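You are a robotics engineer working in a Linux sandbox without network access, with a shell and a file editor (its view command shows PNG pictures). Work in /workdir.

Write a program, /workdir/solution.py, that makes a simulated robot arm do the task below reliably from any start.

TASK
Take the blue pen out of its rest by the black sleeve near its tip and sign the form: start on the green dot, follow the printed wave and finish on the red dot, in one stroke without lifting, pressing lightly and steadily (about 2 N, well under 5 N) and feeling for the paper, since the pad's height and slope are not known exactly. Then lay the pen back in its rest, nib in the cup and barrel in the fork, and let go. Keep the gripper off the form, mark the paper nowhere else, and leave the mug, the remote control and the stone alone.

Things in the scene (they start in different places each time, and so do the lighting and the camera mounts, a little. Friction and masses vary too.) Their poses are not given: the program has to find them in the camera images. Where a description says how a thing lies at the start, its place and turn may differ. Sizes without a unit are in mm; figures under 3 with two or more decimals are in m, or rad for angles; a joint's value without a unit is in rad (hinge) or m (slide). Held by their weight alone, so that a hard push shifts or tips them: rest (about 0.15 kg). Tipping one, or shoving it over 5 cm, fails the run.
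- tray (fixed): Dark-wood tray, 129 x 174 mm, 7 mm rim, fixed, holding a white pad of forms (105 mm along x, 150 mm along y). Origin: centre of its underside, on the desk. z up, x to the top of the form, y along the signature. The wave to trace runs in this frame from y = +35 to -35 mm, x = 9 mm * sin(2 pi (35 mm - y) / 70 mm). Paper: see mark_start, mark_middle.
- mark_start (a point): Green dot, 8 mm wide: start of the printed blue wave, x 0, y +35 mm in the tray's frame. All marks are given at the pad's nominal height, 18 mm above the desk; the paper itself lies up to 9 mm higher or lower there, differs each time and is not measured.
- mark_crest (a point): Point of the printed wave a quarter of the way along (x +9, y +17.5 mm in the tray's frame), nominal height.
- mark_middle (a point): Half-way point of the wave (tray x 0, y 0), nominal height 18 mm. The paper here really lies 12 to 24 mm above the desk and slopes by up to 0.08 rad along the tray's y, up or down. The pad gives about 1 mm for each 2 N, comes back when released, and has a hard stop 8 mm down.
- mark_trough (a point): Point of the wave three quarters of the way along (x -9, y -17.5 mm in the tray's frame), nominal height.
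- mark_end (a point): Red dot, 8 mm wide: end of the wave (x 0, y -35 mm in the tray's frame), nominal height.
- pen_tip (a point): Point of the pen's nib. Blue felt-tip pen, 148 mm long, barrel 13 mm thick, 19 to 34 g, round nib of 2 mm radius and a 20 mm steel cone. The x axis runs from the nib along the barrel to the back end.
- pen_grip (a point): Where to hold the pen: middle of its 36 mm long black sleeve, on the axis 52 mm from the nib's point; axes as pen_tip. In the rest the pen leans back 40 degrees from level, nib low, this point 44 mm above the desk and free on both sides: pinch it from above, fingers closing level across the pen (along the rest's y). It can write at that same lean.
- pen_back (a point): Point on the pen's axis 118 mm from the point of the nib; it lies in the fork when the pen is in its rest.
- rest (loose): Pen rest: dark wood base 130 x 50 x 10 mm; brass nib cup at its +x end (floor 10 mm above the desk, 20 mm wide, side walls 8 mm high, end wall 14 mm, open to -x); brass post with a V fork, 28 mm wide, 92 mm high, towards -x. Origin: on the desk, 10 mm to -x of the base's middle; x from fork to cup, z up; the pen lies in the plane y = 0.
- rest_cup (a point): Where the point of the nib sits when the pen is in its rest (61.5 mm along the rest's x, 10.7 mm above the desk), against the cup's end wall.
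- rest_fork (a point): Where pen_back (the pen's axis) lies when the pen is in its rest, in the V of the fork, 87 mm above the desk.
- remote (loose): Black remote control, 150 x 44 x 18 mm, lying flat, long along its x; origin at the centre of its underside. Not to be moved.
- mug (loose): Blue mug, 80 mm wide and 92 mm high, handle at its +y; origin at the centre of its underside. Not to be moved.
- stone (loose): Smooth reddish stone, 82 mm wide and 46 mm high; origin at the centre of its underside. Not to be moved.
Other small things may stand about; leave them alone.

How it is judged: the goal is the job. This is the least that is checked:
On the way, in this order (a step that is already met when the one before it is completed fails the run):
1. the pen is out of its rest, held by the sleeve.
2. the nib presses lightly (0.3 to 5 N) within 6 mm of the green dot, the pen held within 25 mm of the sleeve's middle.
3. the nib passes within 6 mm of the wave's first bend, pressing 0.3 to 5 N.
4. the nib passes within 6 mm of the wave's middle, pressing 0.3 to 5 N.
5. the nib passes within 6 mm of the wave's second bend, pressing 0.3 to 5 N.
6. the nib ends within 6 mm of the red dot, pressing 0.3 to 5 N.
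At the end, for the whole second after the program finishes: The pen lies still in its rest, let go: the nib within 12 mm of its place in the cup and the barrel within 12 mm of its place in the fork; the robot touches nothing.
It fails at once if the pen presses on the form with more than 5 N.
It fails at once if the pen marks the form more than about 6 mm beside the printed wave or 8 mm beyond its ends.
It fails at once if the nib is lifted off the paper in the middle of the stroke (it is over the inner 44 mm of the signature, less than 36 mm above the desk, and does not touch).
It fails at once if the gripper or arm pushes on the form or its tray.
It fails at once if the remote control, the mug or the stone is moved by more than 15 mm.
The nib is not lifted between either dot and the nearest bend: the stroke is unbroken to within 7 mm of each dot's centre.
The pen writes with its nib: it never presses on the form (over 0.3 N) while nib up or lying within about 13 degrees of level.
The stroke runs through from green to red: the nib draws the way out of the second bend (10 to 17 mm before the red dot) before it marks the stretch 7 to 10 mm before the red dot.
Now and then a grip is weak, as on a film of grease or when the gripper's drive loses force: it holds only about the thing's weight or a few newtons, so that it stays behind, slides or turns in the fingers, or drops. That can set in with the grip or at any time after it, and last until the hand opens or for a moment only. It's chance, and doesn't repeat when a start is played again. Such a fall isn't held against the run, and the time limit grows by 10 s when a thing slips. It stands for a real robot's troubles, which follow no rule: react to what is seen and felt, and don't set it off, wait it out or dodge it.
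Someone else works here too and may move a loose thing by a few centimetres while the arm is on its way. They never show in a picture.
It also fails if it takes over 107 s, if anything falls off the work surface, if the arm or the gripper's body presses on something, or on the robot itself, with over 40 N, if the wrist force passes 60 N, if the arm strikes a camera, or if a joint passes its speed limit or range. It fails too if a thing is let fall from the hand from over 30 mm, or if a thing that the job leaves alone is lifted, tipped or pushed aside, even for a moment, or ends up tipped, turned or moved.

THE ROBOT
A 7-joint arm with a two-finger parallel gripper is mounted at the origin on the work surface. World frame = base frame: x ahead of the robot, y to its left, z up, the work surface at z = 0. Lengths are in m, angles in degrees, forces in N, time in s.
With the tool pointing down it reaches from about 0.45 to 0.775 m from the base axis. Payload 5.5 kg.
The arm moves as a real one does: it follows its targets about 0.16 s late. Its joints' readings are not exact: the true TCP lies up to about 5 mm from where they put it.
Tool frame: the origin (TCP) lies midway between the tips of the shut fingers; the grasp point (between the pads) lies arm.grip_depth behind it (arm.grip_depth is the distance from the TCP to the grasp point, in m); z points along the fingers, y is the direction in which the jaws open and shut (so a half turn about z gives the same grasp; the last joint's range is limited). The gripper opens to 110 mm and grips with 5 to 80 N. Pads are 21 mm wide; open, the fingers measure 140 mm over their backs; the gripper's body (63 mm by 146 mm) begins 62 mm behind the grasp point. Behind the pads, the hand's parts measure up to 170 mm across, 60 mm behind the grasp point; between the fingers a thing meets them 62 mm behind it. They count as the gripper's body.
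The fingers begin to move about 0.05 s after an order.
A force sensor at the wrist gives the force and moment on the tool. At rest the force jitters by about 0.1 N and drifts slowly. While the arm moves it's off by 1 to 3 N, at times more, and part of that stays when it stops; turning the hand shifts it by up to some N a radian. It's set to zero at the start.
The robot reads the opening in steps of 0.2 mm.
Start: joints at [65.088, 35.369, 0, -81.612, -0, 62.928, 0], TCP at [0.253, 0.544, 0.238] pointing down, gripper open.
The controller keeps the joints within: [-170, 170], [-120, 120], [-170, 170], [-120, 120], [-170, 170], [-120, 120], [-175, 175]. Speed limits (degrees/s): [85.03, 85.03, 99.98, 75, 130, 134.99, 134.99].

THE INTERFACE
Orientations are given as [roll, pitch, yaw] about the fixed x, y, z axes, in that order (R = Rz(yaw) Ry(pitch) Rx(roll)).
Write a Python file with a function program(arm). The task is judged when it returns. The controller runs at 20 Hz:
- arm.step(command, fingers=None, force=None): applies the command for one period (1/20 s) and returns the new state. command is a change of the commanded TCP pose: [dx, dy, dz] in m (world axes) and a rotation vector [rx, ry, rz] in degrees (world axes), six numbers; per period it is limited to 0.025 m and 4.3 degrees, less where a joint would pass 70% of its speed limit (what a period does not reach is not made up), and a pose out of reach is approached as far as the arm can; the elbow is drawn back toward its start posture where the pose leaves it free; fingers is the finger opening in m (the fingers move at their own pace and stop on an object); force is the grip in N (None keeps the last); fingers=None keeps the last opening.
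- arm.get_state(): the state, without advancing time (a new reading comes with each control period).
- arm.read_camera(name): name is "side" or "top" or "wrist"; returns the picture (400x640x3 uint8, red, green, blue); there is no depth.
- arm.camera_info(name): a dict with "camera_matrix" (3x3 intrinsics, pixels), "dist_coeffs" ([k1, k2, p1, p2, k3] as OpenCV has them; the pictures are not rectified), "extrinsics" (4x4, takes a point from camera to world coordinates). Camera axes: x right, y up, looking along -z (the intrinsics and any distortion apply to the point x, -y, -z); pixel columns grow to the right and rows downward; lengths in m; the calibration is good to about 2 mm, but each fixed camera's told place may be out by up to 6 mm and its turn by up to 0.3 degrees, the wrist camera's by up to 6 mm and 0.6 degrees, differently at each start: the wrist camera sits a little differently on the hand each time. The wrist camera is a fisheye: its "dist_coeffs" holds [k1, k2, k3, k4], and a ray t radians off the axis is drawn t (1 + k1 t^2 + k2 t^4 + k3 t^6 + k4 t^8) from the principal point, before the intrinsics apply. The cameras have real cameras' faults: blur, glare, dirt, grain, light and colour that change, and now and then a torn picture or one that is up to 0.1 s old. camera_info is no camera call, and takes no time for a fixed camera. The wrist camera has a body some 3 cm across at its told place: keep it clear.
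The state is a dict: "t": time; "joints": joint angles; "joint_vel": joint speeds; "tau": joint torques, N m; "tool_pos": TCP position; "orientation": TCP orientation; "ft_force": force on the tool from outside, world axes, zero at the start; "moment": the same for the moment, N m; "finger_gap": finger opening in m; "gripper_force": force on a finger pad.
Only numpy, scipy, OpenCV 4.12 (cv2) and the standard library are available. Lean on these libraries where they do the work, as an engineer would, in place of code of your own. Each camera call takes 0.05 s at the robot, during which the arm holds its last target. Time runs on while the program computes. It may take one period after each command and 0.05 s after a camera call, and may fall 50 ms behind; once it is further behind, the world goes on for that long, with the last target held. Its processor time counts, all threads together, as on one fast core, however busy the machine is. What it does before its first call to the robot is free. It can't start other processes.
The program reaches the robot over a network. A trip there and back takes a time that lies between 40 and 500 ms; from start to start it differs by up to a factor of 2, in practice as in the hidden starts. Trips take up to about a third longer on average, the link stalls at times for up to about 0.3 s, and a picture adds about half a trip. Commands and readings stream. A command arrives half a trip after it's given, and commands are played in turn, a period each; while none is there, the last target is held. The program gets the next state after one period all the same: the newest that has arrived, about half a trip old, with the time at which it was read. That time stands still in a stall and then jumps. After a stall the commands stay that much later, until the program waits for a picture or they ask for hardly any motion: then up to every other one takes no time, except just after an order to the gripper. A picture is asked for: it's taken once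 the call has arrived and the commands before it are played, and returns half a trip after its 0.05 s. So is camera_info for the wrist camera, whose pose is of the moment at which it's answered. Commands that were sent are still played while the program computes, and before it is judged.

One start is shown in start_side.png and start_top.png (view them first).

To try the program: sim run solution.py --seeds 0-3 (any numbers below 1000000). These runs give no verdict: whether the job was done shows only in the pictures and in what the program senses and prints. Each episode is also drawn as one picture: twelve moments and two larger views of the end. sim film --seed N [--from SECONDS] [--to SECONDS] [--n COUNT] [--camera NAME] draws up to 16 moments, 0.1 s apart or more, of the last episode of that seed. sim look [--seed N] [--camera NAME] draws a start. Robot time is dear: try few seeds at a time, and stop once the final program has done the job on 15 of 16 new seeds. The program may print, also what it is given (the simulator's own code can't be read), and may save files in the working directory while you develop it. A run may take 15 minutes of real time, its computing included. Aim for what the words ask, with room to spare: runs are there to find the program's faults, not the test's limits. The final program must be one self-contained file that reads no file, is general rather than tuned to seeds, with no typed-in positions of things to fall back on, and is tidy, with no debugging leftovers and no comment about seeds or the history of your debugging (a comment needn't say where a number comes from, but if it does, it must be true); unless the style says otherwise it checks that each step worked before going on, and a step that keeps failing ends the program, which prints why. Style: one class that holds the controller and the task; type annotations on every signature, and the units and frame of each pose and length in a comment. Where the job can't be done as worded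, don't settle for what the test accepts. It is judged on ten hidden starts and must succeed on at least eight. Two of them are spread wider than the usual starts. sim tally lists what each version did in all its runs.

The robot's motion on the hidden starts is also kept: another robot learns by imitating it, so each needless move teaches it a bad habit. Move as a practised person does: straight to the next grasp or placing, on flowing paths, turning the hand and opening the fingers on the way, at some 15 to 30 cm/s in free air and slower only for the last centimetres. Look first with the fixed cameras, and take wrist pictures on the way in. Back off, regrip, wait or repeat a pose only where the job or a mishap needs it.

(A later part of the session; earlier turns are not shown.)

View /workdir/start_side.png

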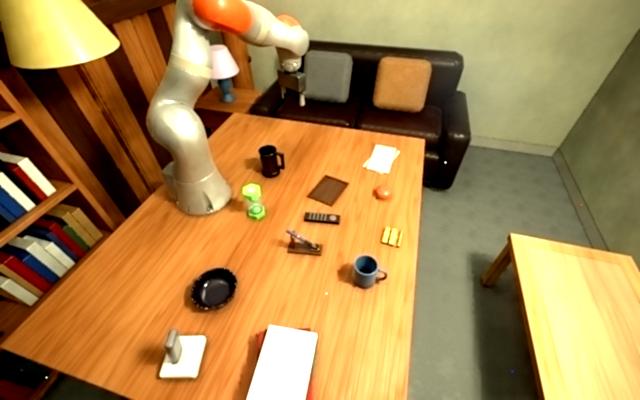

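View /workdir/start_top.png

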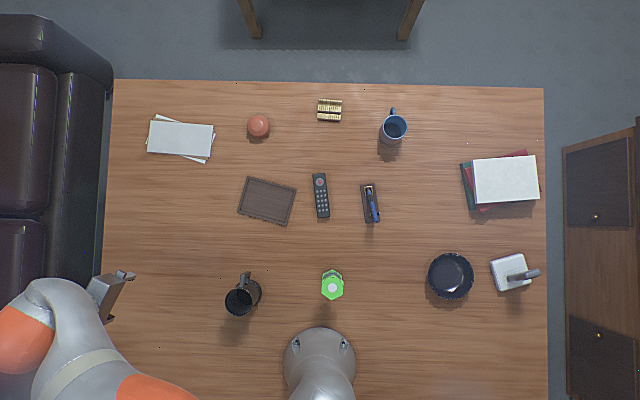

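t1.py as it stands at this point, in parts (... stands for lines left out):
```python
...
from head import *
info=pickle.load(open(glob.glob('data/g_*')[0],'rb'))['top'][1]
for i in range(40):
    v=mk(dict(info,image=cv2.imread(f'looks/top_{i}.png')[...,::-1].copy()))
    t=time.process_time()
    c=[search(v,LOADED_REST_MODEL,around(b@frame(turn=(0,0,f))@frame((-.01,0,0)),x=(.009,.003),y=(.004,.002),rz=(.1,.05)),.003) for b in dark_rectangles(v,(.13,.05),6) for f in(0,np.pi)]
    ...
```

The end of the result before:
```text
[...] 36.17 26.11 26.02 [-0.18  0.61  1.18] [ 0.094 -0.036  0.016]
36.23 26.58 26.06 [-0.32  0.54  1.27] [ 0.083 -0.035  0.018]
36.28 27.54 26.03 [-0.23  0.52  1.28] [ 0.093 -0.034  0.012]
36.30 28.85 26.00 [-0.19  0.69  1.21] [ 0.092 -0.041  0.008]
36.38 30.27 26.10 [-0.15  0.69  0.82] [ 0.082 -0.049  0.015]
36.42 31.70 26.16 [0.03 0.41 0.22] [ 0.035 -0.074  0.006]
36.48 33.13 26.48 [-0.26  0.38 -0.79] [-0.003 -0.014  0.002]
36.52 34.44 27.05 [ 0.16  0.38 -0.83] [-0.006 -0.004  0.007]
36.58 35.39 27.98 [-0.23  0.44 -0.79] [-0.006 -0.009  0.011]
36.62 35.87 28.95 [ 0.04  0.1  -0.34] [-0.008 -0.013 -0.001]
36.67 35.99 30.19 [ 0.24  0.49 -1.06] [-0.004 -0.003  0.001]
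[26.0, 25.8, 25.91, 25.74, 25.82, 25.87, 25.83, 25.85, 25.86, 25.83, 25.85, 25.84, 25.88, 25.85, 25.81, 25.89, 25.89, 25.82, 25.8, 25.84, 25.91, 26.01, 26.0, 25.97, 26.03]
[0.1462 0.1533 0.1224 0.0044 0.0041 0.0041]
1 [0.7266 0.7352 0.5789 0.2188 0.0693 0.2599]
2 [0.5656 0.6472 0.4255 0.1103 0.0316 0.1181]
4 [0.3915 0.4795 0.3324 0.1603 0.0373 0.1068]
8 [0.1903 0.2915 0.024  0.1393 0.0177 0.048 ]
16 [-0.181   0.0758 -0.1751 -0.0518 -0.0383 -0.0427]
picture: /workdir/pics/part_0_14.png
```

View /workdir/pics/part_0_14.png

```bash
cd /workdir; for s in $(seq 0 23); do p=$(sim look --seed $s --camera side | cut -d' ' -f2); mv $p looks/side_$s.png; done; python3 - <<'E'
from dev import *
from head import *
d=pickle.load(open(glob.glob('data/g_*')[0],'rb'))
I=[]
for i in range(24):
    v=mk(dict(d['top'][1],image=cv2.imread(f'looks/top_{i}.png')[...,::-1].copy()))
    x,y=project(d['side'][1],dark_rectangles(v,(.129,.174),1)[0][None,:3,3])[0].astype(int)
    im=cv2.resize(cv2.imread(f'looks/side_{i}.png')[y-42:y+38,x-40:x+40],None,fx=4,fy=4,interpolation=cv2.INTER_CUBIC);cv2.putText(im,str(i),(5,25),0,.8,(255,0,0),2);I.append(im)
cv2.imwrite('z.png',np.vstack([np.hstack(I[i:i+6]) for i in range(0,24,6)]))
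E
```

View /workdir/z.png

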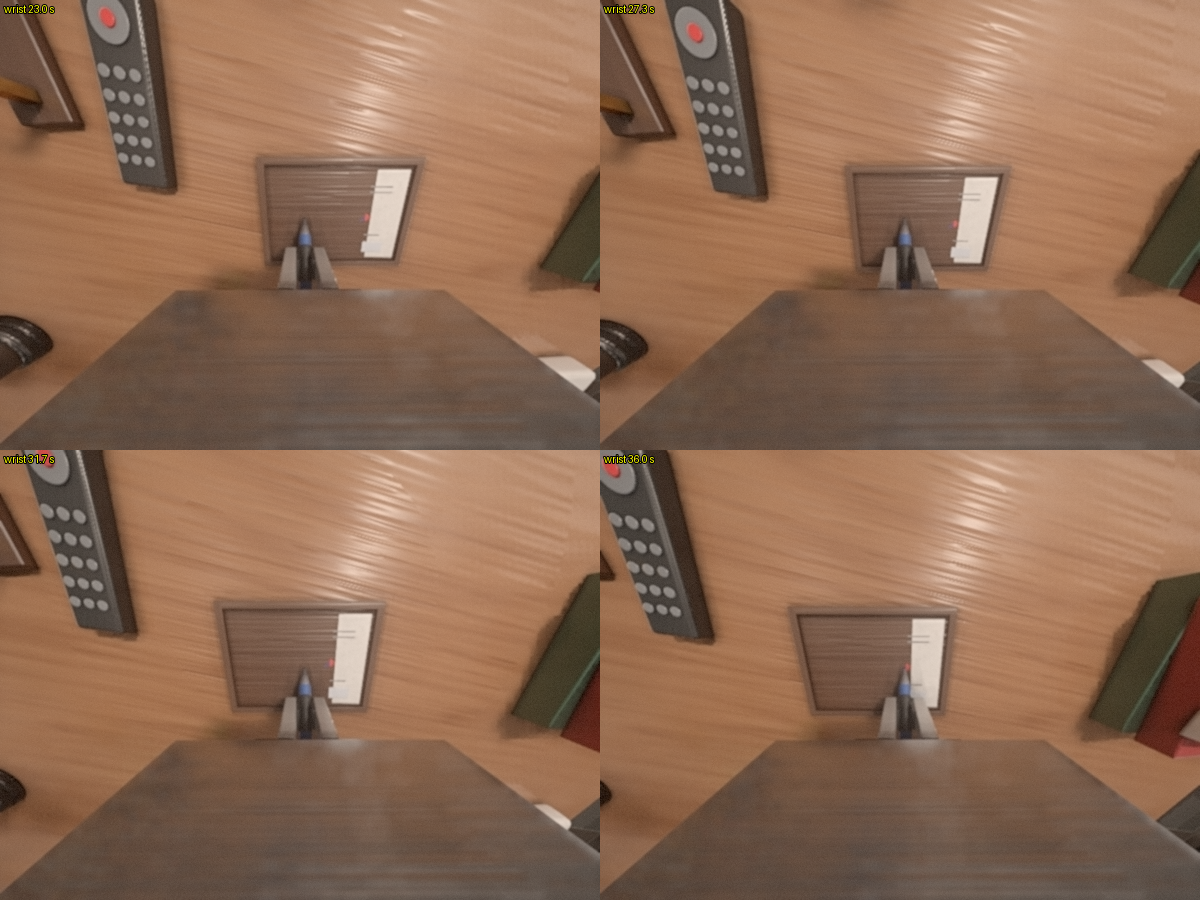

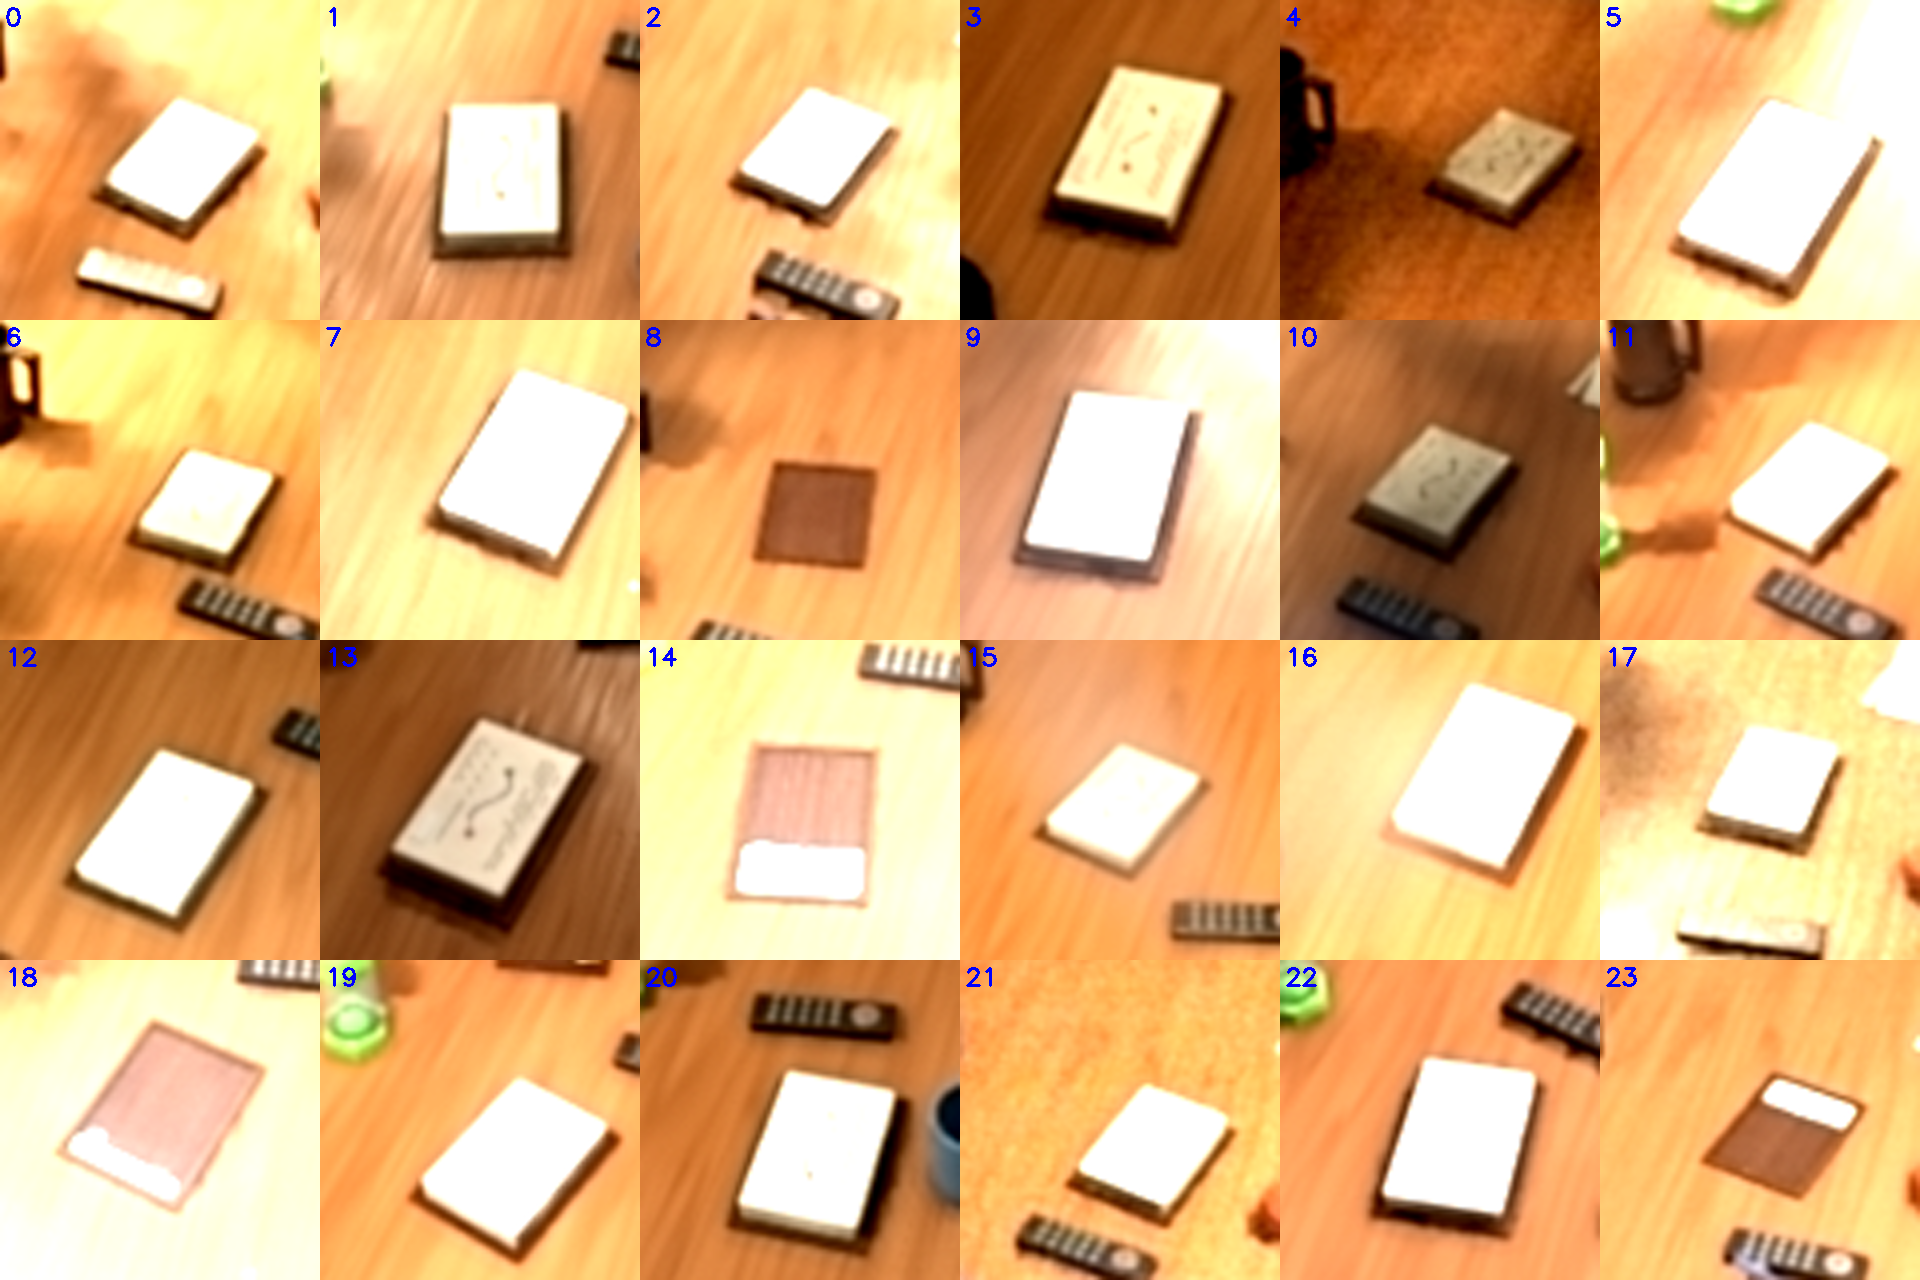

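```bash
cd /workdir; python3 - <<'E'
s=open('head.py').read()
def rep(a,b):
    global s
    assert a in s,a
    s=s.replace(a,b)
rep("((-0.030, -1), (-0.018, 1), (0.018, -1))))","""((-0.030, -1), (-0.018, 1), (0.018, -1), (0.0485, 1), (0.0515, -1), (0.096, 1))))
CONE_MODEL = mirrored(line((-0.048, 0.0024, 0), (-0.032, 0.0060, 0), (0, 1, 0), BRIGHTER, 3),
                      line(NIB, NIB + (0, 0.0006, 0), (-1, 0, 0), BRIGHTER, 2))""")
a=s.index("TRAY_MODEL =");b=s.index("# ---------------------------------------------------------------- vision")
s=s[:a]+'''TRAY_MODEL = outline(0.0645, 0.087, 0.007, TO_DESK, (8, 5))
DOT_MODELS = dot_model(wave(0), (1, 0, 0)), dot_model(wave(1), (0, 1, 0))
FORM_MODEL = np.concatenate([outline(0.0525, 0.075, 0.0, -BRIGHTER, (8, 5)), *DOT_MODELS])


'''+s[b:]
rep("scores = (contrast / (np.abs(contrast) + 0.15)).mean(1)","scores = np.nan_to_num(contrast / (np.abs(contrast) + 0.15)).mean(1)")
rep("def around(",'''def blanked(view: View, pose: Array, *solids: ArrayLike) -> View:
    """The view with NaN where convex solids hide the scene (corners in m, in the frame of a world pose)."""
    image = view["image"].copy()
    for corners in solids:
        hull = cv2.convexHull(np.rint(project(view, apply(pose, corners))).astype(np.int32))
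        cv2.fillConvexPoly(image, hull, (np.nan,) * 3)
    return dict(view, image=image)


def around(''')
a=s.index("def refine(");b=s.index("def desk_grid")
s=s[:a]+'''def refine(views: Sequence[View], model: Array, pose: Array, spread: Sequence[float]) -> tuple[Array, float]:
    """World pose fitted to the pictures' edges, and the share of the unhidden edges that agree.

    spread: how far the given pose may be out along (m) and about (rad) its own axes.
    """
    def varied(change: Array) -> Array:
        return pose @ frame(*np.split(change * spread, 2))

    def misses(change: Array) -> Array:
        centres = apply(varied(change), model[:, 0])
        return ((np.concatenate([project(view, centres) for view in views]) - pixels) * normals).sum(1)

    def residuals(change: Array) -> Array:
        error = misses(change)[found] / 0.5
        return np.r_[error / (1 + (2 * error / reach) ** 2) ** 0.4, change]

    best = np.zeros(6)
    for reach in (4.0, 3.0, 2.0):
        edges = placed(model, varied(best))
        pixels, normals, found = map(np.concatenate, zip(*(find_edges(view, edges, reach) for view in views)))
        best = optimize.least_squares(residuals, best, lambda at: optimize.approx_fprime(at, residuals, 0.01),
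                                      ftol=1e-3, max_nfev=10).x
    unhidden = sum(np.isfinite(colours(view, edges[:, 0])[:, 0]).sum() for view in views)
    return varied(best), float(np.sum(found & (np.abs(misses(best)) < 1.3)) / max(unhidden, 8))


'''+s[b:]
rep("from typing import","from itertools import product\nfrom typing import")
s+='''

def best_of(matches: Iterable[tuple[Array, float]]) -> tuple[Array, float]:
    """The (world pose, score) with the highest score."""
    return max(matches, key=lambda match: match[1])


def spot_rest(top: View) -> tuple[Array, float]:
    """Rough world pose of the rest with the pen in it, and its score, from the overhead picture."""
    return best_of(search(top, LOADED_REST_MODEL, around(base @ frame(turn=(0, 0, turn)) @ frame((-0.010, 0, 0)),
                                                         x=(0.009, 0.003), y=(0.004, 0.002), rz=(0.1, 0.05)), 0.003)
                   for base in dark_rectangles(top, (0.130, 0.050), 6) for turn in (0, np.pi))


def spot_tray(top: View) -> tuple[Array, float]:
    """Rough world pose of the tray, and its score, from the overhead picture."""
    tray = dark_rectangles(top, (0.129, 0.174), 1)[0]
    return search(top, TRAY_MODEL, around(tray, x=(0.004, 0.002), y=(0.004, 0.002), rz=(0.05, 0.0125)), 0.003)


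def spot_lying_pen(view: View) -> tuple[Array, float]:
    """Rough world pose of a pen lying anywhere on the desk, and its score."""
    grid = desk_grid(2 * PEN_RADIUS)
    blue = -colours(view, grid) @ FROM_BLUE
    blue = np.nan_to_num(blue, nan=np.nanmedian(blue))
    thin = ndimage.gaussian_filter(ndimage.white_tophat(blue, 9), 2)
    peaks = sorted(zip(*np.nonzero(thin == ndimage.maximum_filter(thin, 13))), key=lambda at: -thin[at])
    return best_of(search(view, PEN_MODEL, around(frame(grid[at]), x=(0.04, 0.004), y=(0.003, 0.003), rz=(np.pi, 0.08))
                          @ frame((-0.057, 0, 0)), 0.003) for at in peaks[:8])


def shows_paper(top: View, tray: Array) -> bool:
    """Whether both ends of the wave lie on something much whiter than the tray (a world pose)."""
    rim = np.percentile(colours(top, apply(tray, TRAY_MODEL[:, 0] - 0.004 * TRAY_MODEL[:, 2]))[:, 2], 30)
    return all(np.median(colours(top, apply(tray, [(x, y, 0.018) for x in np.linspace(-0.03, 0.03, 15)]))[:, 2])
               > rim + 0.25 for y in (-0.030, 0.030))


def dot_tints(view: View, form: Array) -> Array:
    """How much greener than the paper the two ends of the wave are, on a form at a world pose."""
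    spots = wave([0, 1])[:, None] + [(0.002, 0, 0), (-0.002, 0, 0), (0.009, 0, 0), (-0.009, 0, 0)]
    return colours(view, apply(form, spots)) @ (-1, 1, 0) @ (0.5, 0.5, -0.5, -0.5)
'''
rep("Any, Sequence","Any, Iterable, Sequence")
open('head.py','w').write(s)
E
cat > body.py <<'E'


# ---------------------------------------------------------------- controller and task

PERIOD = 0.05                       # s
DOWN = frame(turn=(0, np.pi, 0))    # world pose of a tool that points down, its camera towards +x
OPEN = 0.070                        # m, opening with which the rest is approached and left
GRIP, FIRM_GRIP = 40.0, 80.0        # N: as a rule, and once the pen is felt to slip
PRESS = 2.0                         # N, of the nib on the paper
STIFFNESS = 5500.0                  # N/m, of the held pen against a surface that does not give
WRITING_SPEED = 0.008               # m/s
CARRY = 0.095                       # m, height above its seat at which the pen travels
MAX_TILT = np.radians(34)           # of the hand over the rest; keeps the camera higher than the mug
TRIES = 4


class PenSigner:
    """Drives the arm through the task. A step that keeps failing raises RuntimeError."""

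    def __init__(self, arm: Any) -> None:
        self.arm = arm
        self.state: dict[str, Any] = arm.get_state()
        self.target = self.tool()       # commanded world pose of the tool
        self.lens: View = {}            # calibration of the wrist camera
        self.mount = np.eye(4)          # pose of the wrist camera in the tool frame
        self.rest = np.eye(4)           # world pose
        self.form = np.eye(4)           # world pose
        self.pen = np.eye(4)            # world pose at which the pen was last seen or held
        self.held: Array | None = None  # pose of the pen in the tool frame, while it is held
        self.slipped = False            # whether the pen is held other than as taken from its seat
        self.tare = 0.0                 # N, upward force read while nothing is touched
        # Pose of the pen in the tool frame when it is taken from its seat with the tool upright.
        self.usual_hold = frame((0, 0, -arm.grip_depth)) @ DOWN @ frame(-LEANING[:3, 3]) @ LEANING

    # ---- motion and touch

    def tool(self) -> Array:
        """World pose of the tool, as last read."""
        turn = Rotation.from_euler("xyz", self.state["orientation"], degrees=True)
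        return frame(self.state["tool_pos"], turn.as_rotvec())

    def push(self) -> float:
        """Upward force (N) on the tool from what it touches."""
        return float(self.state["ft_force"][2]) - self.tare

    def step(self, pose: Array, fingers: float | None = None, force: float | None = None) -> None:
        """Command a world pose of the tool, an opening (m) and a grip (N) for one period."""
        turn = Rotation.from_matrix(pose[:3, :3] @ self.target[:3, :3].T).as_rotvec(degrees=True)
        self.state = self.arm.step([*(pose[:3, 3] - self.target[:3, 3]), *turn], fingers=fingers, force=force)
        self.target = pose
        if self.held is not None:
            self.pen = self.tool() @ self.held
            if self.state["finger_gap"] < 0.008:
                print("The pen slipped out of the fingers.")
                self.held = None

    def hold(self, periods: int) -> None:
        """Keep the target for some periods."""
        for _ in range(periods):
            self.step(self.target)

    def move(self, goal: Array, rise: float = 0.0, drop: float = 0.0, speed: float = 0.28,
             fingers: float | None = None) -> None:
        """Sweep round the base to a world pose of the tool at speed (m/s); brake if the pen is lost.

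        The path leaves upwards by about rise (m) and arrives from about drop (m) above.
        """
        knots = []
        for pose, height in zip([self.target] * 3 + [goal] * 3, (0, rise, rise, drop, drop, 0)):
            x, y, z = pose[:3, 3]
            bearing = np.arctan2(y, x)
            turn = Rotation.from_matrix((frame(turn=(0, 0, -bearing)) @ pose @ DOWN)[:3, :3])
            knots.append([[np.hypot(x, y), bearing, z + height, *np.clip(turn.as_euler("ZYX"), -2.95, 2.95)]])
        path = interpolate.BPoly(knots, [0, 1])(np.linspace(0, 1, 200))
        strides = np.abs(np.diff(path, axis=0))
        strides[:, 1] *= path[1:, 0]
        # Reaching and turning have limits of their own, which keep the joints well within theirs.
        times = np.maximum(np.linalg.norm(strides[:, :3], axis=1) / speed,
                           (strides[:, [0, 3, 4, 5]] / (0.14, 1.0, 0.4, 0.4)).max(1))
        clock = np.r_[0, np.cumsum(times + 1e-9)]
        ramp = np.hanning(int(np.clip(40 * np.sqrt(clock[-1] * speed), 5, 13)))[1:-1]
        progress = np.cumsum(np.convolve(np.ones(int(clock[-1] / PERIOD) + 1), ramp))
        along = interpolate.make_interp_spline(clock / clock[-1], path, k=1)
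        carrying, pace, done = self.held is not None, 1.0, 0.0
        for stride in np.diff(progress / progress[-1], prepend=0):
            if carrying and self.held is None:
                pace -= 0.17
                if pace < 0:
                    return
            done += pace * stride
            radius, bearing, z, yaw, pitch, roll = along(done)
            turn = Rotation.from_euler("ZYX", (bearing + yaw, pitch, roll)).as_rotvec()
            self.step(frame((radius * np.cos(bearing), radius * np.sin(bearing), z), turn) @ DOWN, fingers)
            fingers = None

    def settle(self) -> None:
        """Let the arm arrive, and zero the force reading."""
        for _ in range(20):
            if separation(self.tool(), self.target)[0] < 0.0003:
                break
            self.hold(1)
        readings = []
        for _ in range(4):
            self.hold(1)
            readings.append(self.state["ft_force"][2])
        self.tare = float(np.mean(readings))

    def feel_down(self, depth: float, enough: float) -> bool:
        """Lower the pen by up to depth (m), and say whether it came to press with enough force (N).

        The target is never further ahead of the last reading than it takes to build up PRESS,
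        so a slow or stalled link cannot make the pen press too hard.
        """
        lowest = self.target[2, 3] - depth
        heights, forces = [], []
        for _ in range(int(depth / 0.0003 / PERIOD) + 40):
            heights.append(self.state["tool_pos"][2])
            forces.append(self.push())
            if len(forces) >= 3 and np.mean(forces[-3:]) > enough:
                free = np.array(forces)[np.array(heights) > heights[-1] + 0.0012]
                self.tare += float(np.median(free[-60:])) if len(free) > 15 else 0.0
                return True
            if self.held is None or (heights[-1] < lowest and forces[-1] < 0.5) or heights[-1] < lowest - 0.001:
                break
            wanted = heights[-1] - (1.15 * PRESS - max(forces[-1], 0.0)) / STIFFNESS
            self.step(raised(self.target, np.clip(wanted - self.target[2, 3], -0.00008, 0.00002)))
        return False

    def pinch(self) -> None:
        """Close the fingers on the pen; self.held tells whether they caught it."""
        self.step(self.target, 0.0, GRIP)
        for _ in range(40):
            self.hold(1)
            if self.state["finger_gap"] < 0.016:
                self.held = inv(self.tool()) @ self.pen
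                # The pads centre the pen and square it up.
                axis = self.held[:3, 0]
                pitch = np.arctan2(self.usual_hold[2, 0], self.usual_hold[0, 0]) - np.arctan2(axis[2], axis[0])
                self.held = (frame(self.held[:3, 3] * (1, 0, 1), (0, pitch, 0))
                             @ frame(-self.usual_hold[:3, 3]) @ self.usual_hold)
                self.hold(2)
                return

    def release(self, opening: float) -> None:
        """Open the fingers to opening (m) and wait until they are clear of the pen."""
        self.held = None
        self.step(self.target, opening, GRIP)
        for _ in range(40):
            if self.state["finger_gap"] > 0.025:
                return
            self.hold(1)
        raise RuntimeError("the fingers do not open")

    # ---- looking

    def picture(self, camera: str) -> Array:
        """A camera's picture, lightly smoothed, in log colours."""
        return np.log(cv2.GaussianBlur(self.arm.read_camera(camera).astype(np.float32), (0, 0), 0.7) + 15)

    def look(self) -> View:
        """Wrist view from the arm at rest, with the hand blanked out."""
        for _ in range(2):
            self.hold(3)
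            image = self.picture("wrist")
            self.state = self.arm.get_state()
            distance, angle = separation(self.tool(), self.target)
            if distance < 0.0006 and angle < 0.003:
                break
        else:
            self.target = self.tool()
        half = self.state["finger_gap"] / 2
        fingers = (list(product((-0.011, 0.011), (side * half, side * (half + 0.015)), (0, -0.075))) for side in (-1, 1))
        body = list(product((-0.0315,), np.linspace(-0.073, 0.073, 5), (-0.0745, -0.13)))
        return blanked(dict(self.lens, image=image, extrinsics=self.tool() @ self.mount), self.tool(), body, *fingers)

    def survey(self) -> bool:
        """Find the rest and the tray from overhead, and say whether the paper shows."""
        info = self.arm.camera_info("top")
        for _ in range(TRIES):
            top = dict(info, image=self.picture("top"))
            (self.rest, rest_score), (tray, tray_score) = spot_rest(top), spot_tray(top)
            dbg('survey', rest_score, tray_score, self.rest[:2,3], tray[:2,3])
            if rest_score > 0.38 and tray_score > 0.3:
                self.pen, self.form = self.rest @ SEATED, raised(tray, 0.018)
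                return shows_paper(top, tray)
        raise RuntimeError("the overhead camera does not show the tray and the pen in its rest")

    def calibrate(self) -> None:
        """Find how the wrist camera sits on the hand, from where it sees the fingertips."""
        self.lens = self.arm.camera_info("wrist")
        model = finger_model(self.state["finger_gap"])
        for _ in range(TRIES):
            view = dict(self.lens, image=self.picture("wrist"))
            guesses = around(self.tool(), x=(0.009, 0.001), y=(0.009, 0.001), z=(0.006, 0.002))
            seen, agreement = refine([view], model, search(view, model, guesses, 0.001)[0],
                                     (0.004, 0.004, 0.004, 0, 0, 0.006))
            dbg('mount', (inv(seen) @ view["extrinsics"])[:3,3], agreement)
            if agreement > 0.6:
                self.mount = inv(seen) @ view["extrinsics"]
                return
        raise RuntimeError("the wrist camera does not show the fingertips")

    def match_rest(self, view: View, model: Array, height_spread: float) -> tuple[Array, float]:
        """World pose of the rest, which may have been moved, and how well the view agrees with it."""
        rest, score = search(view, model, around(self.rest, x=(0.015, 0.003), y=(0.015, 0.003), rz=(0.1, 0.05)), 0.002)
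        spread = (0.005, 0.005, height_spread, 0, 0, 0.05)
        near = refine([view], model, rest, spread)
        dbg('rest near', self.state['t'], near[0][:3,3], heading(near[0]), score, near[1])
        if near[1] > 0.7:
            return near
        rest, _ = search(view, model, around(self.rest, x=(0.064, 0.004), y=(0.064, 0.004), rz=(0.48, 0.08)), 0.003)
        rest, score = search(view, model, around(rest, x=(0.006, 0.0015), y=(0.003, 0.0015), rz=(0.08, 0.02)), 0.0015)
        far = refine([view], model, rest, spread)
        dbg('rest far', far[0][:3,3], heading(far[0]), score, far[1])
        return best_of([near, far])

    def sees_pen_seated(self) -> bool:
        """From above the rest: locate it, and say whether the pen lies in it."""
        for _ in range(2):
            view = self.look()
            rest, rest_agreement = self.match_rest(view, LOADED_REST_MODEL, 0.003)
            guesses = around(rest @ SEATED, x=(0.004, 0.002), y=(0.004, 0.002), rz=(0.06, 0.03))
            pen, score = search(view, PEN_MODEL, guesses, 0.002)
            pen, pen_agreement = refine([view], PEN_MODEL, pen, (0.002, 0.002, 0, 0, 0, 0.03))
            dbg('seated', (inv(rest@SEATED)@pen)[:3,3], score, pen_agreement)
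            if rest_agreement > 0.55 and pen_agreement > 0.55 and score > 0.3:
                self.rest, self.pen = rest, pen
                return True
        return False

    def pen_has_moved(self, view: View, over_paper: bool) -> bool:
        """Check how the pen sits in the fingers, and note it if it has slid or turned."""
        model = np.concatenate([PEN_MODEL, CONE_MODEL]) if over_paper else PEN_MODEL
        expected = self.tool() @ self.held
        spread = (0.004, 0.0007, 0.0003, 0, 0.05, 0.01)
        seen, agreement = refine([view], model, expected, spread)
        dbg('held', self.state['t'], (inv(expected)@seen)[:3,3]*1000, (inv(expected)@seen)[0,2], agreement)
        if agreement < 0.7:
            guess, score = search(view, model, around(expected, x=(0.03, 0.0015), ry=(1.2, 0.04)), 0.0012)
            seen, agreement = best_of([(seen, agreement + 0.15), refine([view], model, guess, spread)])
            dbg('held far', (inv(expected)@seen)[:3,3]*1000, (inv(expected)@seen)[0,2], score, agreement)
        slide, turn = separation(expected, seen)
        if slide < 0.002 and turn < (0.06 if over_paper else 0.1):
            return False
        print("The pen has moved in the fingers.")
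        self.held, self.slipped = inv(self.tool()) @ seen, True
        return True

    def beside_pen(self, view: View) -> View:
        """The view with the pen blanked out, if it is held."""
        if self.held is None:
            return view
        corners = [*product((-0.030, 0.096), (-0.007, 0.007), (0,)), *product((NIB[0],), (-0.002, 0.002), (0,))]
        return blanked(view, self.tool() @ self.held, corners)

    def locate_form(self, view: View) -> None:
        """Fit the paper's place, height and slope, and make sure that both dots show on it."""
        for _ in range(TRIES):
            view = self.beside_pen(view)
            guesses = around(self.form, x=(0.015, 0.003), y=(0.015, 0.003), z=(0.016, 0.008), rz=(0.06, 0.03))
            form, agreement = refine([view], FORM_MODEL, search(view, FORM_MODEL, guesses, 0.003)[0],
                                     (0.005, 0.005, 0.010, 0.06, 0.005, 0.05))
            start, end = dot_tints(view, form)
            dbg('form', self.state['t'], apply(form,wave(0)), heading(form), form[2,1], agreement, start, end)
            if agreement > 0.6 and max(start, end) > 0.06 and min(start, end) < -0.06:
                self.form = form if start > end else form @ frame(turn=(0, 0, np.pi))
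                return
            view = self.look()
        raise RuntimeError("no form with its green and red dots lies open in the tray, so nothing was signed")

    # ---- signing

    def writing_pose(self, share: float, height: float) -> Array:
        """World pose of the tool with the nib at a world height (m) over a share of the wave."""
        nib = frame((*apply(self.form, wave(share))[:2], height), (0, 0, heading(self.form)))
        return nib @ LEANING @ inv(self.usual_hold if self.held is None else self.held)

    def take_pen(self) -> bool:
        """From above the rest, pinch the sleeve, provided that it is still where it was seen."""
        self.move(frame(self.pen[:3, 3], (0, 0, heading(self.pen) + np.pi)) @ DOWN
                  @ frame((0, 0, self.arm.grip_depth)), drop=0.04, speed=0.18)
        view = self.look()
        pen, agreement = refine([view], PEN_MODEL, self.pen, (0.002, 0.002, 0, 0, 0, 0))
        dbg('take', (inv(self.pen)@pen)[:3,3]*1000, agreement)
        if agreement < 0.5 or separation(pen, self.pen)[0] > 0.003:
            return False
        self.pen, self.slipped = pen, False
        self.pinch()
        return self.held is not None

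    def touch_down(self) -> bool:
        """Carry the pen to the green dot and set the nib on it; False if the grip gives way."""
        self.move(self.writing_pose(0, CUP[2] + CARRY), rise=CARRY)
        for clearance, speed in ((0.012, 0.18), (0.004, 0.03)):
            view = self.look()
            if self.held is None or self.pen_has_moved(view, over_paper=clearance < 0.01):
                return False
            self.locate_form(view)
            self.move(self.writing_pose(0, apply(self.form, wave(0))[2] + clearance), speed=speed)
        self.settle()
        for depth in (0.006, 0.002, 0.002, 0.002):
            if self.feel_down(depth, 0.75 * PRESS):
                dbg('touch', self.state['t'], (apply(self.pen,NIB)-apply(self.form,wave(0)))*1000, self.tare)
                return True
            view = self.look()
            if self.held is None or self.pen_has_moved(view, over_paper=True):
                break
        return False

    def trace_wave(self) -> None:
        """Draw from the green dot to the red one, tracking the paper's height by the force."""
        start = apply(self.pen, NIB)[2] + self.push() / STIFFNESS      # m, world height of the paper
        seen_climb = np.diff(apply(self.form, wave([0, 1]))[:, 2])[0]  # m, over the whole wave
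        offset = drift = 0.0    # m: felt less seen height here, and its growth over the whole wave
        share = reached = 0.0   # of the wave: commanded, and as last read
        forces, read_at, deadline = [], self.state["t"], self.state["t"] + 35
        grip = GRIP
        while reached < 0.997:
            if self.held is None or self.state["t"] > deadline:
                raise RuntimeError("the stroke was broken off before the red dot")
            # Sinking further than the paper can explain means that the pen turns in the fingers.
            sunk = max(0.0, -offset - 0.0005 - 0.002 * reached)
            if self.state["t"] > read_at:
                read_at = self.state["t"]
                nib = apply(self.pen, NIB)
                advance = (0.035 - apply(inv(self.form), nib)[1]) / 0.070 - reached
                reached += advance
                forces.append(self.push())
                surprise = nib[2] + forces[-1] / STIFFNESS - (start + seen_climb * reached + offset)
                offset += 0.2 * surprise + drift * advance
                drift = np.clip(drift + 250 * surprise * advance, -0.004, 0.004) if sunk == 0 else 0.0
            if share < reached + 0.08:
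                speed = WRITING_SPEED * min(1.0, 0.3 + 6 * share, 0.3 + 20 * (1 - share))
                share = min(1.0, share + speed * PERIOD * 0.001 / np.linalg.norm(wave(share + 0.001) - wave(share)))
            press = max(0.8, PRESS - 1000 * sunk)
            height = start + seen_climb * share + offset + drift * (share - reached) - press / STIFFNESS
            tighten = sunk > 0 and grip < FIRM_GRIP
            grip = FIRM_GRIP if tighten else grip
            self.step(self.writing_pose(share, height) @ frame((0.8 * sunk, 0, 0)), force=grip if tighten else None)
        print(f"Signed, pressing {np.mean(forces):.1f} N on average ({min(forces):.1f} to {max(forces):.1f} N).")
        dbg('end', self.state['t'], seen_climb*1000, offset*1000, drift*1000)

    # ---- putting back

    def lay_pen_in_rest(self) -> None:
        """Carry the pen to the rest, lower it until it is borne, and let go."""
        def seat() -> Array:
            """World pose of the tool with the pen seated, its nib just clear of the end wall."""
            return self.rest @ frame((-0.004 if self.slipped else -0.001, 0, 0)) @ SEATED @ inv(self.held)

        above = raised(seat(), CARRY)
        self.move(above, rise=max(0.0, above[2, 3] - self.target[2, 3]))
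        for _ in range(TRIES):
            view = self.look()
            if self.held is None:
                return
            self.pen_has_moved(view, over_paper=False)
            rest, agreement = self.match_rest(self.beside_pen(view), REST_MODEL, 0.0)
            if agreement > 0.5:
                break
        else:
            raise RuntimeError("the rest is not to be seen any more")
        shift, turn = separation(self.rest @ frame(CUP), rest @ frame(CUP))
        dbg('rest shift', shift, turn)
        if shift > 0.002 or turn > 0.05:
            self.rest = rest
        clearance = 0.006 if self.slipped else 0.002
        self.move(raised(seat(), clearance), drop=0.05, speed=0.15)
        self.settle()
        borne = self.feel_down(2 * clearance + 0.002, 0.6)
        dbg('borne', borne, self.state['t'], apply(inv(self.rest)@self.pen,NIB)-CUP)
        self.release(OPEN)

    def pick_up_stray_pen(self) -> None:
        """Find the pen near where it was lost and take it by the sleeve."""
        radius, bearing = np.hypot(*self.pen[:2, 3]), np.arctan2(self.pen[1, 3], self.pen[0, 3])
        vantage = frame(turn=(0, 0, bearing)) @ frame((max(radius - 0.06, 0.46), 0, 0.22)) @ DOWN
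        self.move(vantage, rise=0.05, fingers=0.11)
        view = self.look()
        pen, score = spot_lying_pen(view)
        dbg('stray', pen[:3,3], heading(pen), score)
        if score < 0.3:
            return
        views = []
        for aside in (0.06, 0.0):
            self.move(frame((*pen[:2, 3], 0.13), (0, 0, heading(pen) + np.pi)) @ frame((-0.03, aside, 0)) @ DOWN)
            views.append(self.look())
        guesses = around(pen, x=(0.012, 0.004), y=(0.012, 0.003), z=(0.03, 0.006), ry=(0.6, 0.15), rz=(0.15, 0.05))
        pen, agreement = refine(views, PEN_MODEL, search_views(views, PEN_MODEL, guesses, 0.003)[0],
                                (0.005, 0.005, 0.01, 0, 0.15, 0.05))
        dbg('stray fit', pen[:3,3], heading(pen), pen[2,0], agreement)
        self.pen = pen
        if agreement < 0.5:
            return
        tilt = max(0.0, LEAN - MAX_TILT - np.arcsin(pen[2, 0]))
        grasp = (frame(pen[:3, 3], (0, 0, heading(pen) + np.pi)) @ frame(turn=(0, -tilt, 0)) @ DOWN
                 @ frame((0, 0, 0.0035)))
        self.move(grasp, drop=0.06, speed=0.12, fingers=0.032)
        self.settle()
        self.slipped = True
        self.pinch()

    def seat_pen(self) -> None:
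        """Wherever the pen is, end with the open hand above the rest and the pen seen lying in it."""
        for _ in range(TRIES):
            if self.held is not None:
                self.lay_pen_in_rest()
            above = raised(self.rest @ SEATED @ inv(self.usual_hold), CARRY)
            if np.linalg.norm((self.pen - above)[:2, 3]) < 0.06:
                climb = above[2, 3] - self.target[2, 3]
                self.move(above, rise=max(0.0, 0.6 * climb), drop=max(0.0, -0.5 * climb), fingers=OPEN)
                if self.sees_pen_seated():
                    return
            self.pick_up_stray_pen()
        raise RuntimeError("the pen could not be brought to lie in its rest")

    def run(self) -> None:
        """The whole task. The pen goes back in its rest even if the signing fails."""
        paper_shows = self.survey()
        self.calibrate()
        if not paper_shows:
            self.move(self.writing_pose(0, CUP[2] + CARRY), drop=0.06)
            self.locate_form(self.look())
        for _ in range(TRIES):
            self.seat_pen()
            try:
                if self.take_pen() and self.touch_down():
                    self.trace_wave()
                    break
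            except RuntimeError as reason:
                print(f"Not signed: {reason}.")
                break
        else:
            print("Not signed: the pen could not be held firmly and set on the paper.")
        self.seat_pen()
        print("The pen is back in its rest.")


def program(arm: Any) -> None:
    """Entry point."""
    try:
        PenSigner(arm).run()
    except RuntimeError as reason:
        print(f"Stopped: {reason}.")
E
python3 - <<'E'
import re
s=open('head.py').read();b=open('body.py').read()
a=s.index("def search(");e=s.index("def find_edges")
s=s[:a]+'''def SEARCH(views: Sequence[View], model: Array, poses: Array, slack: float) -> tuple[Array, float]:
    """The world pose at which the model's edges show best within slack (m), and its score (0 to 1)."""
    probes = np.concatenate([model[:, 0] + slack * model[:, 2], model[:, 0] - slack * model[:, 2]])
    probes = probes @ poses[:, :3, :3].transpose(0, 2, 1) + poses[:, None, :3, 3]
    scores = np.zeros(len(poses))
    for view in views:
        contrast = np.einsum("pnc,nc->pn", np.subtract(*np.split(colours(view, probes), 2, 1)), model[:, 3])
        scores += np.nan_to_num(contrast / (np.abs(contrast) + 0.15)).mean(1) / len(views)
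    return poses[scores.argmax()], float(scores.max())


'''+s[e:]
f=lambda t:re.sub(r"search\((view|top),",r"search([\1],",t).replace('SEARCH','search').replace('search_views','search')
open('head.py','w').write(f(s));open('body.py','w').write(f(b))
E
cat >> rec.py <<'E'
def dbg(*a):
    print(' ',*[np.round(x,4).tolist() if isinstance(x,(float,np.floating,np.ndarray)) else x for x in a])
E
cat > go.sh <<'E'
#!/bin/bash
cat head.py body.py | grep -v '^ *dbg(' > solution.py; cat head.py body.py rec.py $2 > trial.py
sim run trial.py --seeds $1 | tee last.txt | grep -v 'REC\|drawn'
awk '/^seed [0-9]+:/{s=$2+0} /REC/{system("mv "$2" data/s"s".pkl")}' last.txt; cat last.txt >> all.txt
E
./go.sh 0-3; python3 plot.py 0 1 2 3
```

View /workdir/z.png

```text
seed 0: ran (83.43 s, 0.35 s of it while the program computed)
  peaks (forces smoothed over 0.04 s; joint_speed as a share of its limit): {'wrist_N': 10.28, 'joint_speed': 0.35}
  printed:
      survey 0.6642 0.5552 [0.5914, -0.1925] [0.5397, 0.1875]
      mount [-0.0791, 0.0052, -0.1366] 0.9167
      rest near 4.9833 [0.5917, -0.1931, 0.0015] -0.1295 0.6267 0.8889
      seated [0.0001, 0.0013, 0.0] 0.5957 0.8
      take [0.3833, -0.4975, -0.0] 0.75
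      held 9.6417 [0.3447, 0.0659, -0.0051] -0.013 1.0
      form 9.6417 [0.5465, 0.2209, 0.0339] -0.2981 0.0722 0.9574 0.4139 -0.7911
      held 10.7583 [0.607, 0.1226, 0.0071] 0.0351 0.6111
      held far [-0.7709, -0.3946, -0.2022] -0.1649 0.2132 0.7778
    The pen has moved in the fingers.
      held 13.4417 [0.9784, 0.0686, 0.0199] 0.031 0.875
      rest near 13.4417 [0.5915, -0.1931, 0.0015] -0.1442 0.5296 0.8462
      rest shift 0.001 0.0147
      borne False 64.2833 [-0.0035, -0.0002, 0.0065]
      rest near 66.125 [0.5903, -0.1924, 0.0025] -0.1287 0.6107 0.9444
      seated [0.0003, -0.0005, 0.0] 0.5424 0.8
      take [-0.0907, 1.7736, 0.0] 0.75
      held 70.775 [0.1613, 0.2312, -0.0061] -0.0193 1.0
      form 70.775 [0.5465, 0.2209, 0.0339] -0.2982 0.0725 0.9783 0.4117 -0.8039
      held 71.8333 [0.3384, 0.1917, -0.0008] 0.0162 0.6111
      held far [0.3384, 0.1917, -0.0008] 0.0162 0.1962 0.7611
      form 71.8333 [0.5468, 0.2195, 0.0338] -0.2957 0.0846 0.9524 nan -0.8579
      form 72.325 [0.5467, 0.2194, 0.0342] -0.2957 0.0799 0.9524 nan -0.8632
      form 72.7333 [0.5468, 0.2194, 0.0342] -0.2959 0.0806 0.9524 nan -0.8629
      form 73.1417 [0.5467, 0.2194, 0.0341] -0.2964 0.0801 0.9524 nan -0.8733
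    Not signed: no form with its green and red dots lies open in the tray, so nothing was signed.
      held 76.7083 [0.2436, -0.5168, -0.0104] -0.0208 0.875
      rest near 76.7083 [0.5899, -0.1924, 0.0025] -0.1303 0.5537 0.75
      rest shift 0.0004 0.0016
      borne True 80.375 [-0.001, -0.0001, 0.0004]
      rest near 81.975 [0.5899, -0.192, 0.0026] -0.1327 0.6616 0.9259
      seated [0.0002, -0.0007, 0.0] 0.5998 0.9
    The pen is back in its rest.
seed 1: ran (19.97 s, 0.28 s of it while the program computed)
  peaks (forces smoothed over 0.04 s; joint_speed as a share of its limit): {'wrist_N': 2.79, 'joint_speed': 0.37}
  printed:
      survey 0.6385 0.754 [0.429, 0.2648] [0.5181, -0.0975]
      mount [-0.0784, -0.0006, -0.1379] 1.0
      rest near 3.1917 [0.4357, 0.261, 0.0019] 0.2637 0.6089 0.8333
      seated [0.0004, 0.0016, 0.0] 0.5995 0.8
      take [-0.0421, -2.2148, 0.0] 0.875
      held 7.65 [0.238, -0.0459, 0.0001] -0.0309 1.0
      form 7.65 [0.5188, -0.0712, 0.0323] 0.2634 0.0188 0.9574 0.1882 -0.6518
      held 8.8333 [0.1359, 0.0577, -0.0001] 0.0217 0.7222
      form 8.8333 [0.5193, -0.0709, 0.0313] 0.2634 0.0142 0.9524 nan -0.7708
      form 9.2917 [0.5192, -0.0709, 0.032] 0.2639 0.0144 0.9524 nan -0.7857
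      form 9.7083 [0.5192, -0.0709, 0.032] 0.2638 0.0136 0.9524 nan -0.7959
      form 10.2 [0.5191, -0.0709, 0.0319] 0.2638 0.0132 0.9524 nan -0.7902
    Not signed: no form with its green and red dots lies open in the tray, so nothing was signed.
      held 13.0667 [0.3574, 0.4901, -0.0174] -0.0431 0.75
      rest near 13.0667 [0.4351, 0.2619, 0.0019] 0.2611 0.5747 0.8214
      rest shift 0.0009 0.0026
      borne True 16.9167 [-0.001, -0.0, 0.0003]
      rest near 18.55 [0.4351, 0.2614, 0.0028] 0.2561 0.5928 0.7407
      seated [0.0002, -0.0022, 0.0] 0.536 0.6
    The pen is back in its rest.
seed 2: ran (21.16 s, 0.26 s of it while the program computed)
  peaks (forces smoothed over 0.04 s; joint_speed as a share of its limit): {'wrist_N': 3.05, 'joint_speed': 0.32}
  printed:
      survey 0.6864 0.7076 [0.6209, -0.1444] [0.5481, 0.1645]
      mount [-0.0804, 0.0051, -0.1393] 0.8333
      rest near 4.9667 [0.6192, -0.1433, 0.0023] 0.0226 0.5764 0.8077
      seated [0.0001, -0.0001, 0.0] 0.5081 0.8333
      take [0.4804, -0.4665, -0.0] 0.875
      held 9.3667 [0.6734, 0.1096, -0.022] -0.0304 1.0
      form 9.3667 [0.5535, 0.1998, 0.0272] -0.2482 0.0045 0.9783 0.4559 -0.7272
      held 10.6417 [0.2001, 0.2658, -0.0067] 0.0184 0.8333
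      form 10.6417 [0.5539, 0.1993, 0.0266] -0.2485 0.008 0.9524 nan -0.7195
      form 11.1667 [0.5539, 0.1993, 0.0273] -0.2476 0.007 0.9524 nan -0.7293
      form 11.6083 [0.5539, 0.1993, 0.0272] -0.2477 0.0062 0.9524 nan -0.728
      form 12.0167 [0.5538, 0.1993, 0.0272] -0.2473 0.0071 0.9524 nan -0.732
    Not signed: no form with its green and red dots lies open in the tray, so nothing was signed.
      held 14.9 [0.2364, -0.144, 0.0048] -0.01 1.0
      rest near 14.9 [0.6192, -0.1457, 0.0023] 0.0558 0.5706 0.8571
      rest shift 0.0003 0.0333
      borne True 18.1917 [-0.0009, 0.0, 0.0006]
      rest near 19.7833 [0.6189, -0.1431, 0.0042] 0.0235 0.6059 0.8889
      seated [0.0001, -0.0002, 0.0] 0.5062 0.85
    The pen is back in its rest.
seed 3: ran (22.13 s, 0.33 s of it while the program computed)
  peaks (forces smoothed over 0.04 s; joint_speed as a share of its limit): {'wrist_N': 2.76, 'joint_speed': 0.4}
  printed:
      survey 0.6735 0.6009 [0.3992, 0.2103] [0.4081, -0.1799]
      mount [-0.0755, 0.0038, -0.136] 0.8333
      rest near 3.3833 [0.3996, 0.2181, 0.0017] 0.2176 0.603 0.7963
      seated [0.0002, -0.0002, -0.0] 0.5458 0.9
      take [0.0882, 0.5733, 0.0] 1.0
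      held 8.4917 [0.2037, -0.0078, -0.0059] -0.0111 1.0
      form 8.4917 [0.4096, -0.1383, 0.0313] 0.0431 0.0101 0.9783 0.4525 -0.9357
      held 10.3333 [0.2146, 0.0115, -0.0143] 0.0079 0.8889
      form 10.3333 [0.4097, -0.1388, 0.0315] 0.0429 0.0141 0.925 nan -0.9616
      form 10.875 [0.4096, -0.1388, 0.0315] 0.043 0.0146 0.925 nan -0.9607
      form 11.4 [0.4096, -0.1387, 0.0314] 0.0429 0.0125 0.925 nan -0.9462
      form 11.875 [0.4097, -0.1387, 0.0314] 0.0428 0.0124 0.925 nan -0.9508
    Not signed: no form with its green and red dots lies open in the tray, so nothing was signed.
      held 15.4167 [0.2422, -0.0145, 0.0076] -0.0059 1.0
      rest near 15.4167 [0.3996, 0.2185, 0.0017] 0.212 0.542 0.8214
      rest shift 0.0001 0.0055
      borne True 19.0833 [-0.001, 0.0, 0.0004]
      rest near 20.7 [0.3989, 0.2182, 0.0035] 0.2144 0.5609 0.8
      seated [0.0001, -0.0004, 0.0] 0.5242 0.8889
    The pen is back in its rest.
4 run
```

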